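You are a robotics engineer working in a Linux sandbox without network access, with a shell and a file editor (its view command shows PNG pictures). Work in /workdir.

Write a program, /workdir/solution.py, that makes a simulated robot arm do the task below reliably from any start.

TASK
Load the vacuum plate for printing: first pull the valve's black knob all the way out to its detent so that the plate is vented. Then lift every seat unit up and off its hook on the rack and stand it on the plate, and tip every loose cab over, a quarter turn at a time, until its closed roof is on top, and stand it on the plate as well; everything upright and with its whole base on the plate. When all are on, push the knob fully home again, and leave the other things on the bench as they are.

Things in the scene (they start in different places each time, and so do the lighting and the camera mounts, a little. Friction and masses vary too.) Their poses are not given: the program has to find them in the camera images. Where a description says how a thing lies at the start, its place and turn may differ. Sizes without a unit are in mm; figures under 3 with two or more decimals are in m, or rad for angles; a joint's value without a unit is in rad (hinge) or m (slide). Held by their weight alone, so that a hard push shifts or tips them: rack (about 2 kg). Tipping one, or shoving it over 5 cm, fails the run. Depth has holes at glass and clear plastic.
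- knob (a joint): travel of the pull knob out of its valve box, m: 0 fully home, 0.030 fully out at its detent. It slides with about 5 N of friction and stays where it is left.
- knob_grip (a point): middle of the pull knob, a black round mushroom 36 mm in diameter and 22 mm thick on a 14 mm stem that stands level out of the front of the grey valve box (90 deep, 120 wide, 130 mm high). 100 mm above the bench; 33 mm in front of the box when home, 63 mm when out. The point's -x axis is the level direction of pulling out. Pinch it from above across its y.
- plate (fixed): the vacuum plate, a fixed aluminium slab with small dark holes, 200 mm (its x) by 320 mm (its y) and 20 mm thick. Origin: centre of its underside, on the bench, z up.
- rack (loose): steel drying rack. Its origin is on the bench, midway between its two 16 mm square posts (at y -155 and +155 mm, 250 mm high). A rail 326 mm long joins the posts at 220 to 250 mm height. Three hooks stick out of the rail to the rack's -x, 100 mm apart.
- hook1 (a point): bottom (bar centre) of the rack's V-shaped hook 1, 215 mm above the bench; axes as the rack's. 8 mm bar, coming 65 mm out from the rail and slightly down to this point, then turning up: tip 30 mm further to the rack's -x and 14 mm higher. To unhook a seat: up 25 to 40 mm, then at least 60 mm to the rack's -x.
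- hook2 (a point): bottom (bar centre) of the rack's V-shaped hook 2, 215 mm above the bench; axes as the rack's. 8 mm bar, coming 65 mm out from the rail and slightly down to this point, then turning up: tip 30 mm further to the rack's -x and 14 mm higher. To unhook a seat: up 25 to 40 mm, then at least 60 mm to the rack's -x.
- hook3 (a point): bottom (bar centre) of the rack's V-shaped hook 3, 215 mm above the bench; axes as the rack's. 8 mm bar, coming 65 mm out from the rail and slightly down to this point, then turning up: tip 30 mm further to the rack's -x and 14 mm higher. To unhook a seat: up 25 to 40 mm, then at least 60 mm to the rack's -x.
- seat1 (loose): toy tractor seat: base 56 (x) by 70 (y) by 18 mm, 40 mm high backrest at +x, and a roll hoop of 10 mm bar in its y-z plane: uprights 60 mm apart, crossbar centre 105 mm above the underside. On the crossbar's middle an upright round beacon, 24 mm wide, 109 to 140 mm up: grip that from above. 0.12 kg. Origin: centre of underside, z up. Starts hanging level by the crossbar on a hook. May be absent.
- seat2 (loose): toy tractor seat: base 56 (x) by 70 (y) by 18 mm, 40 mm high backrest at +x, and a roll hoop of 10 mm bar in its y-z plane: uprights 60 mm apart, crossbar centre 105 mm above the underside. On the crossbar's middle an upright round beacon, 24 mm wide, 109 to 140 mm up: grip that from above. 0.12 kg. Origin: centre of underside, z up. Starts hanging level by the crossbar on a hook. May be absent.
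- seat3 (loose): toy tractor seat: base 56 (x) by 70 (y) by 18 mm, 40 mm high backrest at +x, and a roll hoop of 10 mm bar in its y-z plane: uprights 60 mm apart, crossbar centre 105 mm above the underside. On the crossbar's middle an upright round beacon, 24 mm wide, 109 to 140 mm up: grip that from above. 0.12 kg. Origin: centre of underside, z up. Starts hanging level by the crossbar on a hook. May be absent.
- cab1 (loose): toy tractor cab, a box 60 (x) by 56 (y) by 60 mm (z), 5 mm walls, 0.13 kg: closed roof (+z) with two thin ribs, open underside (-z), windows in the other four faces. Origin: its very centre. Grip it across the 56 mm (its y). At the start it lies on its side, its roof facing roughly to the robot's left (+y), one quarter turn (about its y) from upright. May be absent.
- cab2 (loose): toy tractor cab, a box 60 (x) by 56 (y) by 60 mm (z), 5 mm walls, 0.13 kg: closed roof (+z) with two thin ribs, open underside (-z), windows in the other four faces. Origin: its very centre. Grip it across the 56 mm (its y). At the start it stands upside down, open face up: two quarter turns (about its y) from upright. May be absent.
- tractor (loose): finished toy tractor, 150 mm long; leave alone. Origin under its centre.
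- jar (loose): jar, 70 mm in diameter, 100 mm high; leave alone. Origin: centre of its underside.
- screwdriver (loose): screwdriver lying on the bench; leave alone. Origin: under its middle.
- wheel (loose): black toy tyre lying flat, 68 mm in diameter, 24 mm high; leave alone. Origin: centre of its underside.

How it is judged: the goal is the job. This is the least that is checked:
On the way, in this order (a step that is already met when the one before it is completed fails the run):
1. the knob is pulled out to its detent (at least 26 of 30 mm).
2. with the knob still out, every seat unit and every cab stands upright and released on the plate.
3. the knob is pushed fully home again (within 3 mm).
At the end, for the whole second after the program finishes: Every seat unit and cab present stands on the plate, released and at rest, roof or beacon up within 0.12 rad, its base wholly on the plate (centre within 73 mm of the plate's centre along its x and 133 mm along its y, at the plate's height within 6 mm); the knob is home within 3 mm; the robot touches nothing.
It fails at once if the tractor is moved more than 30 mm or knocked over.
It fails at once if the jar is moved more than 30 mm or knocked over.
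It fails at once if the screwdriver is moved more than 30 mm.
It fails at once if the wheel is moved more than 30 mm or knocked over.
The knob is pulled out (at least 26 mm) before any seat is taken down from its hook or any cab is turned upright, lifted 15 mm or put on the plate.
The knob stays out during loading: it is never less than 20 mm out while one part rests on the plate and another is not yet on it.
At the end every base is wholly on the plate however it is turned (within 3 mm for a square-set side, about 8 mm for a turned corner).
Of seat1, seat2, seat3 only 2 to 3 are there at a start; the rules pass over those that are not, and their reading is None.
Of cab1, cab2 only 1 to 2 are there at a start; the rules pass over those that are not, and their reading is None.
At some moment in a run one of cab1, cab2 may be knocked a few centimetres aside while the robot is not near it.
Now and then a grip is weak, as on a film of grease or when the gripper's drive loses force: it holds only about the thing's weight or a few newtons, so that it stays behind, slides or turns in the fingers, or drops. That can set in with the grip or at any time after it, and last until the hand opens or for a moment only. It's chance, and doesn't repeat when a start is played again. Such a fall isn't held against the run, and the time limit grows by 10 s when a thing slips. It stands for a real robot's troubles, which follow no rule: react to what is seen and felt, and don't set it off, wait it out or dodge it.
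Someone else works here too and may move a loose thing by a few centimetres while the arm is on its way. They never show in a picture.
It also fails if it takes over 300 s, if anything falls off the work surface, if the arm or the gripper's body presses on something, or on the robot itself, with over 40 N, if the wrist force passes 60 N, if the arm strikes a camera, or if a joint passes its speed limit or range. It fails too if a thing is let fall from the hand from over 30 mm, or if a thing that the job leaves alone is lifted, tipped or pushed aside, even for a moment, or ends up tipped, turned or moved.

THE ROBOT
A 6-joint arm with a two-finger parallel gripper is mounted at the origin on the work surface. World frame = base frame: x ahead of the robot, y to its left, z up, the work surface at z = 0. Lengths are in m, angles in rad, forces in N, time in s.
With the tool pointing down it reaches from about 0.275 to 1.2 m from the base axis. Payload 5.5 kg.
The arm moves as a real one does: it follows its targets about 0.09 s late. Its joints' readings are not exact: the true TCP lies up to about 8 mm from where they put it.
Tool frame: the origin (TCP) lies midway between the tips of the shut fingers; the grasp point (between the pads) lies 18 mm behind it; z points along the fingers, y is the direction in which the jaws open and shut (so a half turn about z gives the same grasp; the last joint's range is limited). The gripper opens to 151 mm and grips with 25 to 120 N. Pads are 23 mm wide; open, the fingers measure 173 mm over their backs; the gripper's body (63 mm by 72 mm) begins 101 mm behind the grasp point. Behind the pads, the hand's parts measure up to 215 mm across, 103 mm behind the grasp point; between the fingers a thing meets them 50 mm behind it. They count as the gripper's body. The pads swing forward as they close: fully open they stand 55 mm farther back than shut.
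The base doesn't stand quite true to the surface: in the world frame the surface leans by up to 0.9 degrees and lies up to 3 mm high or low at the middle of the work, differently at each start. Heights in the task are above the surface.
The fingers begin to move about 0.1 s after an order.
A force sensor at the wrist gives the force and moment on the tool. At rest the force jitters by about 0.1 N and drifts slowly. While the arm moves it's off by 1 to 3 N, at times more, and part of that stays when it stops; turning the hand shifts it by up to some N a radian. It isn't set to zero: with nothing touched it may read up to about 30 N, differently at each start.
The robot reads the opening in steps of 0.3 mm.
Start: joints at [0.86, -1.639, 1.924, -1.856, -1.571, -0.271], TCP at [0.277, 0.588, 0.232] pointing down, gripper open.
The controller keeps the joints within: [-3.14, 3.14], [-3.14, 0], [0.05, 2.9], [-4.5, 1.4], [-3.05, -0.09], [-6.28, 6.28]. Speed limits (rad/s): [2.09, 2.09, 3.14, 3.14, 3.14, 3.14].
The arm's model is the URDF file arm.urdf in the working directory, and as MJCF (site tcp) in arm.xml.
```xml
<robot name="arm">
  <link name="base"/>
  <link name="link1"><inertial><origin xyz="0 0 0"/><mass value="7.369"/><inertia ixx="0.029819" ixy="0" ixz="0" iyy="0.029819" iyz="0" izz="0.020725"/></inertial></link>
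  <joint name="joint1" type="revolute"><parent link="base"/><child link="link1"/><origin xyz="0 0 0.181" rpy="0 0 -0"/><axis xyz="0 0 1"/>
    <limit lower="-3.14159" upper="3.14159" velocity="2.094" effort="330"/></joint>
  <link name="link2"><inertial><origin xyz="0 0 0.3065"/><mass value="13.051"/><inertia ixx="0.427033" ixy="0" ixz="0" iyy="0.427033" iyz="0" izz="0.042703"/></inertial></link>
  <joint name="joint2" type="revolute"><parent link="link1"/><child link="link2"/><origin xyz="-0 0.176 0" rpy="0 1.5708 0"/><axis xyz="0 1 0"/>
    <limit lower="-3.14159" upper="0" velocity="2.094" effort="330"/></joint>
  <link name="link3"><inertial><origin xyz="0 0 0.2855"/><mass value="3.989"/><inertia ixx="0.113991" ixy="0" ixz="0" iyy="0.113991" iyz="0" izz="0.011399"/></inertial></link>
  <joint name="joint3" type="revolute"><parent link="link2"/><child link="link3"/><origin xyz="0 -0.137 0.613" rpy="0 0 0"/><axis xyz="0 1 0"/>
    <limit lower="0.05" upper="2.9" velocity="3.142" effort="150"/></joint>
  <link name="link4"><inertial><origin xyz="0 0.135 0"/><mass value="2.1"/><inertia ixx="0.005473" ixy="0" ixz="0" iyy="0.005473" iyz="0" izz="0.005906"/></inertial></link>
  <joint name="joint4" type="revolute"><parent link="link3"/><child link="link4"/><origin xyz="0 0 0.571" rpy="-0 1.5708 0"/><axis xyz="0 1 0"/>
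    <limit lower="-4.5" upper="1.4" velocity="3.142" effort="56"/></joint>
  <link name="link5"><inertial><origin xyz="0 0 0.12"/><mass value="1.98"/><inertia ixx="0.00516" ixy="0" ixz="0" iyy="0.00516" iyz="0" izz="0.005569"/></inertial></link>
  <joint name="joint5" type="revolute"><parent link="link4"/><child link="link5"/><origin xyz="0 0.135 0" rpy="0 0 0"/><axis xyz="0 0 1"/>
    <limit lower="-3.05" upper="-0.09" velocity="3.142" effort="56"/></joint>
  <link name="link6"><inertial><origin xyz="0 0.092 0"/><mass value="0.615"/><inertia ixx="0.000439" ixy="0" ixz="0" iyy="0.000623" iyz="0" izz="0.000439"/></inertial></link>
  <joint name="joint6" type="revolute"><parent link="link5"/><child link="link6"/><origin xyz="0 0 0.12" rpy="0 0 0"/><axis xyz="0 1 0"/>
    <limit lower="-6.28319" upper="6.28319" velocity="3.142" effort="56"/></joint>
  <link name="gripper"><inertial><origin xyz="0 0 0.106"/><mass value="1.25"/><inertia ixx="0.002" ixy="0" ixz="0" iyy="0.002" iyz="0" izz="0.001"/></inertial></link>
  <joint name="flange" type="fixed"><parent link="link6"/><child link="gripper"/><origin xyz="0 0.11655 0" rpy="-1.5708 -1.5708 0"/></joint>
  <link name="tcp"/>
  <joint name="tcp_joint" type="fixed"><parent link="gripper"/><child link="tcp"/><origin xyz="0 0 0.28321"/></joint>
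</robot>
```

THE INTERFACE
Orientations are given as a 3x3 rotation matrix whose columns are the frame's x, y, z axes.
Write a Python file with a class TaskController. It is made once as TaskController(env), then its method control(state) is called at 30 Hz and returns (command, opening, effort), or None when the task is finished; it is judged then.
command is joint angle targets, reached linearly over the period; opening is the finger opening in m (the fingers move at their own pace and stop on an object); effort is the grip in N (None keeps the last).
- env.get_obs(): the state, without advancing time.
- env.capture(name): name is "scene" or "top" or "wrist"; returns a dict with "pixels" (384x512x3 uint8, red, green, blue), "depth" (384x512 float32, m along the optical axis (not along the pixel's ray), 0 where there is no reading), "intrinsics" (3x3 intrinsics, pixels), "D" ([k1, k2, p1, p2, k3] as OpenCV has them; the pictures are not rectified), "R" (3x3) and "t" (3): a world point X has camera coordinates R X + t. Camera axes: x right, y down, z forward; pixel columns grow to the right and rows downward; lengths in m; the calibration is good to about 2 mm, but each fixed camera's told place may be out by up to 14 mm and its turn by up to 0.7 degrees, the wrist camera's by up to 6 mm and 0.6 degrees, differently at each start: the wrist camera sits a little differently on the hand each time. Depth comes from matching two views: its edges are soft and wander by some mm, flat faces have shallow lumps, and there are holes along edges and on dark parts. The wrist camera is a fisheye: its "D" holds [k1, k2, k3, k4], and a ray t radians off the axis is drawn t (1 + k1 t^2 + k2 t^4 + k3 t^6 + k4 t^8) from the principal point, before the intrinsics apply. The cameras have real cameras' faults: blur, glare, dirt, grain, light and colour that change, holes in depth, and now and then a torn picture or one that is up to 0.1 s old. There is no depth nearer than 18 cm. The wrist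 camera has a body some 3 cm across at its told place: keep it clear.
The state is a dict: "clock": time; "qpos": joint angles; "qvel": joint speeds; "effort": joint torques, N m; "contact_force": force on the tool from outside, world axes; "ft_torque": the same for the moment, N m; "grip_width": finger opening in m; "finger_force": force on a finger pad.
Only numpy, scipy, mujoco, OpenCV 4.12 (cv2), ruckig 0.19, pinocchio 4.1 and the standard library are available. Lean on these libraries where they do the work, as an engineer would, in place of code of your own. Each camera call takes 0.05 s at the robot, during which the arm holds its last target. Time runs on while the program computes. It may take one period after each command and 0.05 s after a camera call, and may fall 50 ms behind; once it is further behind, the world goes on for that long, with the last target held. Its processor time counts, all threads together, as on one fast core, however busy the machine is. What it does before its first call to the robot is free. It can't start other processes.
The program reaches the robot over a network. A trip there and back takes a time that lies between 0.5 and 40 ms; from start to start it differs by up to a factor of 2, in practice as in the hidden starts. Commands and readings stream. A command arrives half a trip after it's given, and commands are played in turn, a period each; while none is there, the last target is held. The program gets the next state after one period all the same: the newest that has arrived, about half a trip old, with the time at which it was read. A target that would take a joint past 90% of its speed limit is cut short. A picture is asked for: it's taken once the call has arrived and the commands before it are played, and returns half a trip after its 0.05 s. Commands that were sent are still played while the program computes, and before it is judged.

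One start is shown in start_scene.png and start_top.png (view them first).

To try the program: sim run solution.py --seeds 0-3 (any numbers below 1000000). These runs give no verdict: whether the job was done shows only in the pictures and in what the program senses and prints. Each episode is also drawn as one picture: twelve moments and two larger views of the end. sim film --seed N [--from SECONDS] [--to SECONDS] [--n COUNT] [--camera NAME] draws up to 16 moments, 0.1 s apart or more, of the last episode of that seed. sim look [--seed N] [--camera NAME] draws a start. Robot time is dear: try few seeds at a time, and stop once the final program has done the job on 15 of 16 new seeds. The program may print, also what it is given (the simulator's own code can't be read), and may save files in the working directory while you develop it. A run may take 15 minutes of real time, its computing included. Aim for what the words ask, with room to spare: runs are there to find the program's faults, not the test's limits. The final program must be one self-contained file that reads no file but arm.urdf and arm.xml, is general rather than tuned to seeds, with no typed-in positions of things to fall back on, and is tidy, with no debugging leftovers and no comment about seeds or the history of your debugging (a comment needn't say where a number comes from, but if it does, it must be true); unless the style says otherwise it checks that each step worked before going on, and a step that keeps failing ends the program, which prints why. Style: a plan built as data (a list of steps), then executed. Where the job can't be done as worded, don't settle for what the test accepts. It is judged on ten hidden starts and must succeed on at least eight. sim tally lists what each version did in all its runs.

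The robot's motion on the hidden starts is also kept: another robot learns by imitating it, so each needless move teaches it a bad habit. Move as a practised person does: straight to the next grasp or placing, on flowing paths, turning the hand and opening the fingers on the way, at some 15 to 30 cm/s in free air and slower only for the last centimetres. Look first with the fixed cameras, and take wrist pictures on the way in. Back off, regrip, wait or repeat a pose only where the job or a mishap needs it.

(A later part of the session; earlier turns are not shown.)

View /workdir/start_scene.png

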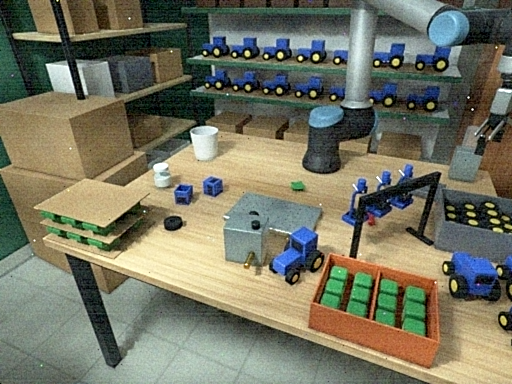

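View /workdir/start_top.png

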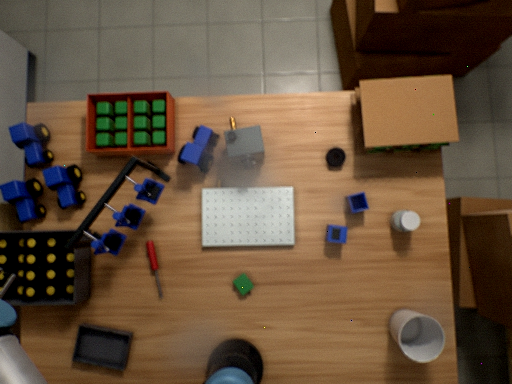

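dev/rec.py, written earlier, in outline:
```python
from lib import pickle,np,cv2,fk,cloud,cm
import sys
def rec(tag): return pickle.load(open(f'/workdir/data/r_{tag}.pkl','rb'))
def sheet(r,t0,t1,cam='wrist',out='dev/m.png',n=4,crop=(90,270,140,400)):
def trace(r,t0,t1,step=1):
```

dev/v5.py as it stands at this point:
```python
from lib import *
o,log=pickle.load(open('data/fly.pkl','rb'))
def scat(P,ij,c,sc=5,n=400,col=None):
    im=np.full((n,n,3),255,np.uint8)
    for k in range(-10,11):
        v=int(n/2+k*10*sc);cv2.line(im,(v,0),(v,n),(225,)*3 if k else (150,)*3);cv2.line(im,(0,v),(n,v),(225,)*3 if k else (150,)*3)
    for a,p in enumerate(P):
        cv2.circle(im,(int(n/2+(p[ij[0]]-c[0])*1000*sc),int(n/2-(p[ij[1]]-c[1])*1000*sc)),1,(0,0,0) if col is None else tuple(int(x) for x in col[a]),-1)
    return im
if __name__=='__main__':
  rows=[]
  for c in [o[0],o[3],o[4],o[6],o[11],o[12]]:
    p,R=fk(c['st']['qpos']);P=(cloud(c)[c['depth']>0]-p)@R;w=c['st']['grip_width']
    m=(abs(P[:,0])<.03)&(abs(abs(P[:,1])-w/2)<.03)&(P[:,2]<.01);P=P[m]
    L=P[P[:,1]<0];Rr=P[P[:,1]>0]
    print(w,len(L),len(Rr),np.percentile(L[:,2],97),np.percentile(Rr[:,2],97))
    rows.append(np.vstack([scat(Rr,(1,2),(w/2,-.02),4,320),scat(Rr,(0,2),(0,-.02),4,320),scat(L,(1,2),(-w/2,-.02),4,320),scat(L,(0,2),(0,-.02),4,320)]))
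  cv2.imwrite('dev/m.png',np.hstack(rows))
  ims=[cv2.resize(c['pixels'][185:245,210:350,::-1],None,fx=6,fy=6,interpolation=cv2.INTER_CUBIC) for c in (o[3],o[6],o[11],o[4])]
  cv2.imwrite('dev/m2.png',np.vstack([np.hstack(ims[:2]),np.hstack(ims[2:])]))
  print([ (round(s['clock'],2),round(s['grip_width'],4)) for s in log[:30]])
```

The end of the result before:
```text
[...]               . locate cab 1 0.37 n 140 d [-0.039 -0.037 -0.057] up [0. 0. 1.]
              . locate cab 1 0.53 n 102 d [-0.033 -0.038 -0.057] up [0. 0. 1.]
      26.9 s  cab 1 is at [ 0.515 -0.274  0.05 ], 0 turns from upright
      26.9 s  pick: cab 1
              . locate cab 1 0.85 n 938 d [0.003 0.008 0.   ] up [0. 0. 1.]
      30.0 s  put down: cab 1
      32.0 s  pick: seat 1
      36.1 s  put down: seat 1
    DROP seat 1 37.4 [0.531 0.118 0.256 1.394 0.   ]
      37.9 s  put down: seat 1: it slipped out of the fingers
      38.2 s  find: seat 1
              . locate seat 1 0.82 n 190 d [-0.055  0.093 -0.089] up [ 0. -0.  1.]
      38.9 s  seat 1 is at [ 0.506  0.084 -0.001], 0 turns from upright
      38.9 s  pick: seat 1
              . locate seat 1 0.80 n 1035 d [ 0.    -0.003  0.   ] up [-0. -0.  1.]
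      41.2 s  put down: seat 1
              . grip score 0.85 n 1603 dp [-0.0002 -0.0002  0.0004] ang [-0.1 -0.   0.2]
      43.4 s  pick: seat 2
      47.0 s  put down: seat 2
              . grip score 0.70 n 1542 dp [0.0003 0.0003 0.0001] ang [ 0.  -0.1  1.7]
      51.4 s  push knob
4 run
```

```bash
cd /workdir; sim film --seed 13 --from 50 --to 53.5 --n 4 --camera wrist; python3 -c "
import sys;sys.path.insert(0,'dev')
from rec import *
r=rec('01580740');sheet(r,7,21,n=5)
r=rec('0267cce0');sheet(r,53,62,out='dev/m2.png',n=4)"; tail -32 dev/out.txt; ls -t pics | head -2
```

View /workdir/dev/m.png

View /workdir/dev/m2.png

```text
picture: /workdir/pics/part_0_13.png
              . bench change -0.7
              . grip score 0.85 n 1603 dp [-0.0002 -0.0002  0.0004] ang [-0.1 -0.   0.2]
              . touched True at -1.1 F [ 0.1 -0.6  4.4]
              . confirm seat 1 0.82 n 1327 d [ 0.0011 -0.0012  0.    ]
      43.4 s  pick: seat 2
              . bench change 0.8
              . hanging seat 2 0.70 d [ 0.003 -0.001  0.   ]
              . review top cab 1 1.00 0.00
              . confirm cab 1 0.57 n 384 d [ 0.0043 -0.0047  0.    ]
              . review top cab 2 1.00 0.00
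              . confirm cab 2 0.52 n 393 d [ 0.0005 -0.0017  0.    ]
              . review top seat 1 0.56 0.00
      47.0 s  put down: seat 2
              . bench change -0.7
              . grip score 0.70 n 1542 dp [0.0003 0.0003 0.0001] ang [ 0.  -0.1  1.7]
              . touched True at -1.5 F [-0.7  1.   3.4]
              . confirm seat 2 0.72 n 1510 d [0.0002 0.0008 0.    ]
      51.4 s  check plate
              . review top cab 1 1.00 0.00
              . confirm cab 1 0.60 n 380 d [ 0.0037 -0.0026  0.    ]
              . review top cab 2 0.00 0.00
              . review top seat 1 0.00 0.00
              . review scene cab 2 0.56 0.00
              . review scene seat 1 1.00 0.00
              . confirm seat 1 0.69 n 332 d [-0.0069 -0.0017  0.    ]
      51.4 s  push knob
              . bench change -0.2
seed 10 drawn, picture: /workdir/pics/film_34_10.png
seed 11 drawn, picture: /workdir/pics/film_34_11.png
seed 12 drawn, picture: /workdir/pics/film_34_12.png
seed 13 drawn, picture: /workdir/pics/film_34_13.png
4 run
part_0_13.png
film_34_13.png
```

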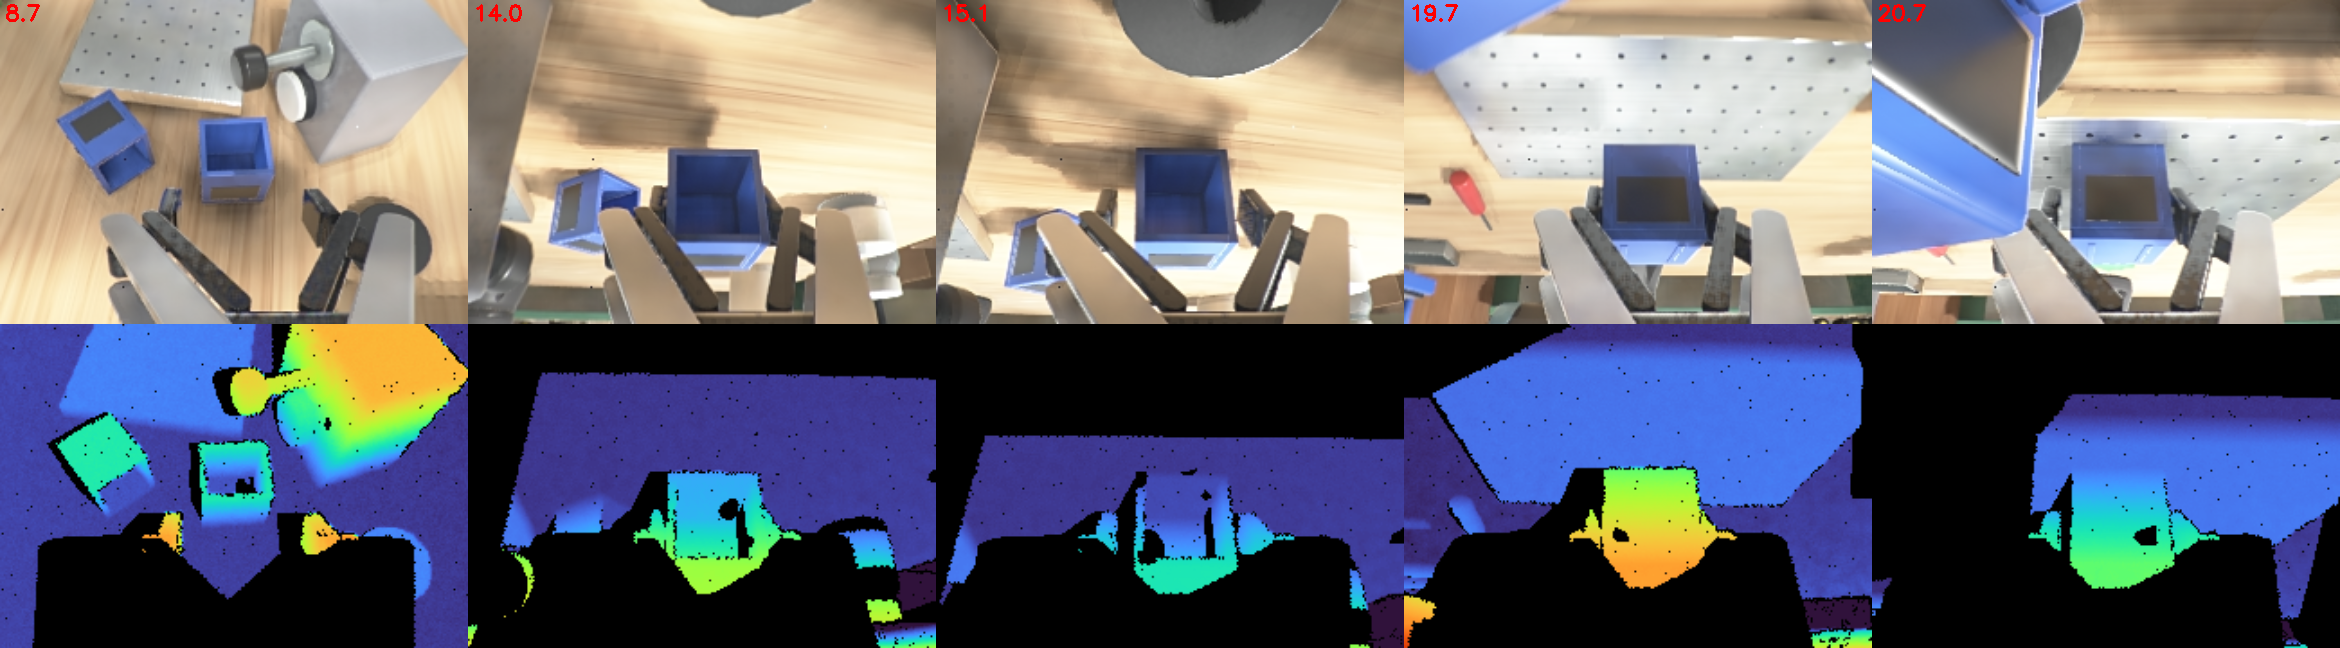

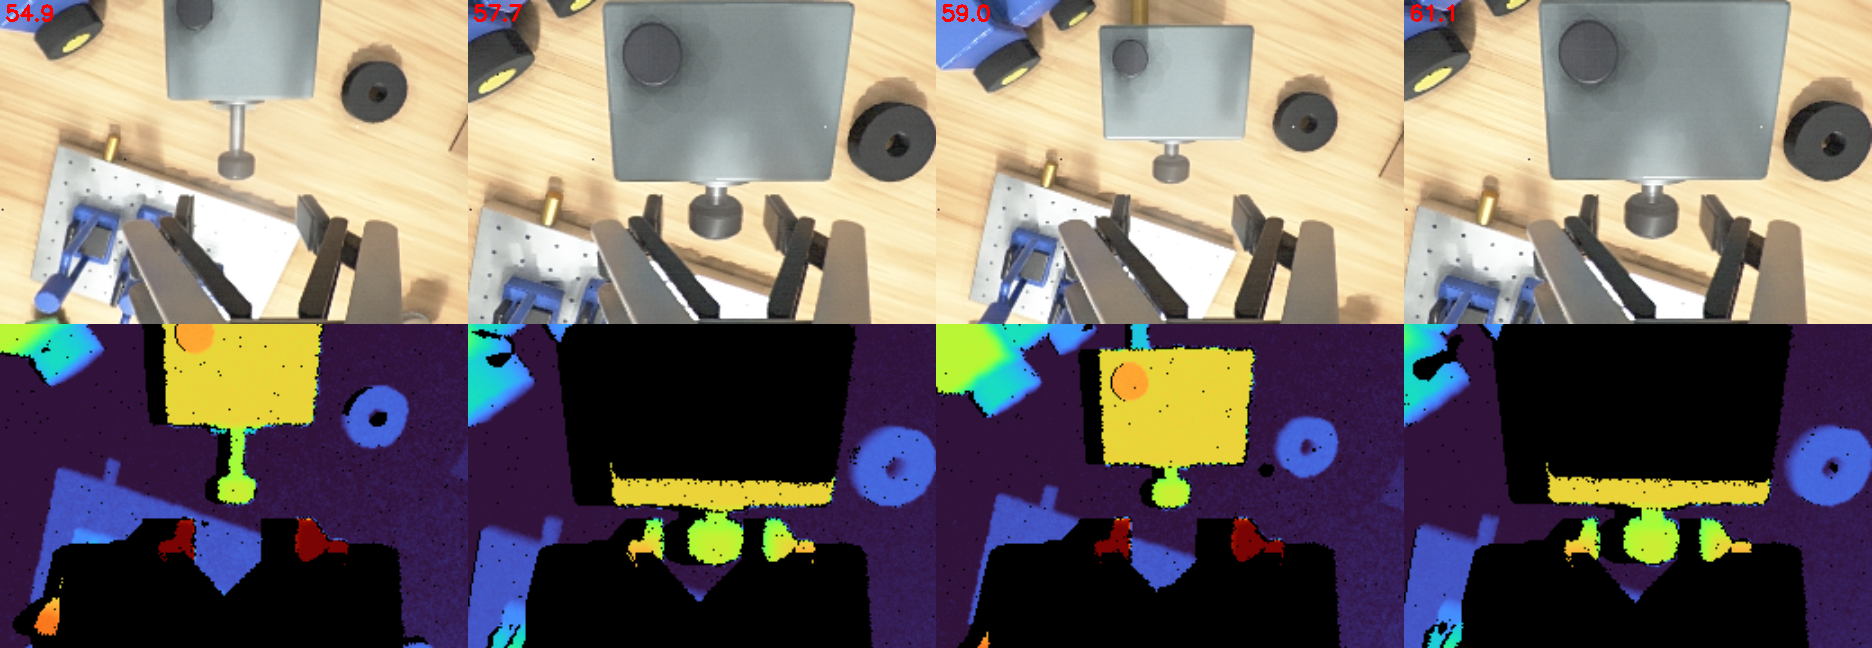

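View /workdir/pics/part_0_13.png

```bash
cd /workdir; cat > dev/rp.py <<'E'
from rec import *
from sol import *
import sol
class Env:
    def __init__(s,shots): s.q=[x[2] for x in shots]
    def capture(s,n): return s.q.pop(0)
def start(tag):
    r=rec(tag);e=Env(r['shots']);c=TaskController(e);c.say=lambda t:None;c.robot.start(r['log'][0][0]);list(c.survey());c.r=r;return c
def at(c,t,cam='wrist'):
    r=c.r;n,t,shot,st=min((x for x in r['shots'] if x[0]==cam),key=lambda x:abs(x[1]-t))
    sn=[s for s in r['snaps'] if s[0]<t-.2][-1];now=min(r['snaps'],key=lambda s:abs(s[0]-t))
    c.robot.shift=now[3];c.robot.bench=now[4].copy();c.robot.pad_offsets=list(now[5]);c.robot.state=st;c.robot.env.q=[shot];c.scene.rack=Frame(*now[2])
    for p,(nm,f,l) in zip(c.scene.parts,now[1]): p.frame=Frame(*f);p.lost=l
    c.robot.pose=c.robot.measured_pose()
    return c.robot.look(cam)
E
cat > dev/t7.py <<'E'
from rp import *
from v5 import scat
c=start('01580740');v=at(c,20.7);print(v.bench,v.bench_at(v.hand.p));v=at(c,19.7);print(v.bench,v.bench_at(v.hand.p))
v=at(c,8.7);p=c.scene.parts[1];cl=v.around(p.middle,.12);u=c.scene.unexplained(thinned(cl[cl[:,2]<.175],4000),p)
ims=[scat(cl[::3],(0,1),p.middle,2,480),scat(u,(0,1),p.middle,2,480)]
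print([(len(q),np.ptp(q[:,:3],axis=0)) for q in clusters(u,60,.005)])
c=start('0267cce0')
for t in (57.7,61.1):
    v=at(c,t);seen=c.measure_valve(at(c,54.9));va=seen[0];v=at(c,t);print(find_knob(v,va),v.bench);l=va.into(v.around(va.out(KNOB_HOME),.05)[:,:3]);l=l[l[:,2]>.08];ims.append(scat(l,(0,2),(-.078,.1),6,480))
cv2.imwrite('dev/m.png',np.hstack(ims))
E
python3 dev/t7.py
```

View /workdir/dev/m.png

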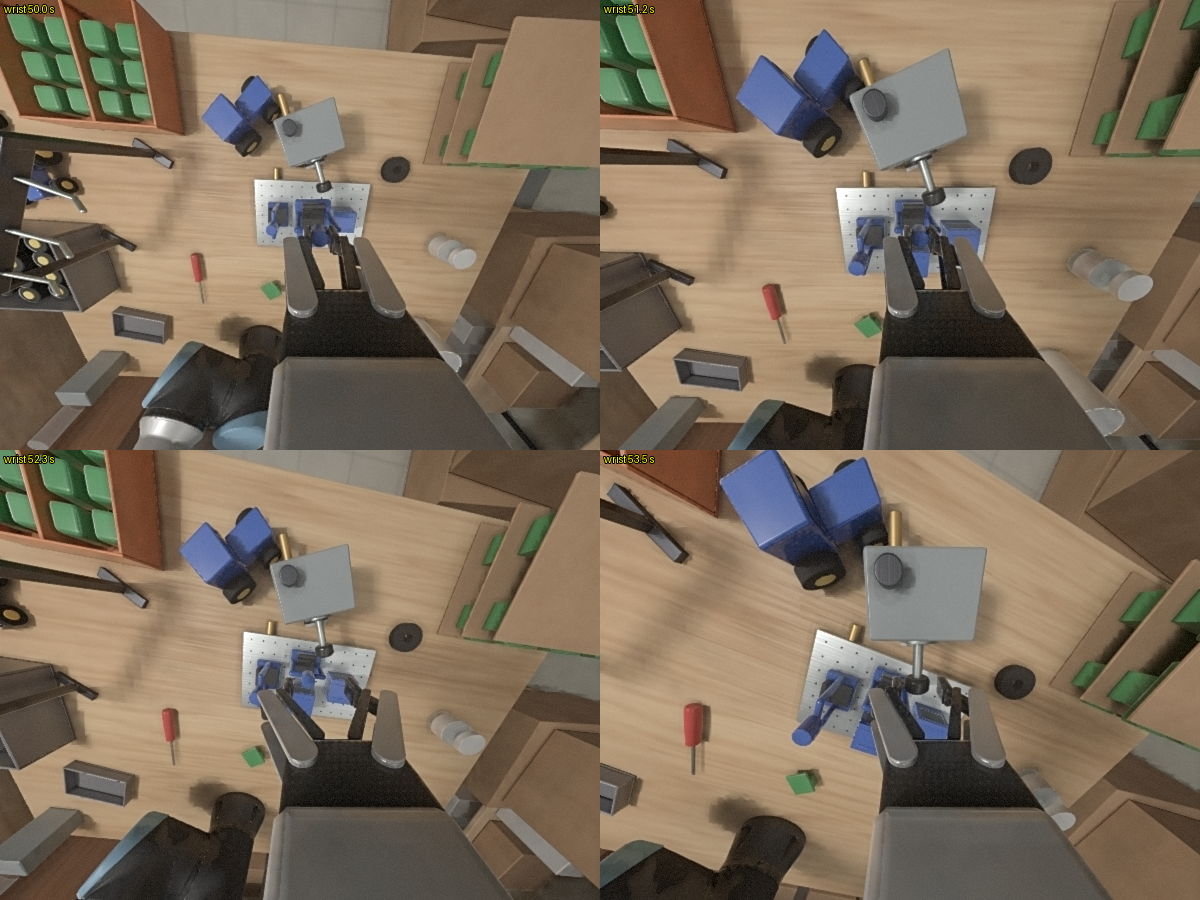

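```text
[-0.0112 -0.0075  0.0251] 0.018743682672307884
[-0.0043 -0.0091  0.0011] -0.0012169212842966816
[(991, array([0.0717, 0.1028, 0.1153]))]
[-0.0779 -0.0009  0.1   ] [-0.0051 -0.01   -0.0056]
[-0.0775 -0.0007  0.1   ] [-0.0051 -0.0099 -0.0057]
```

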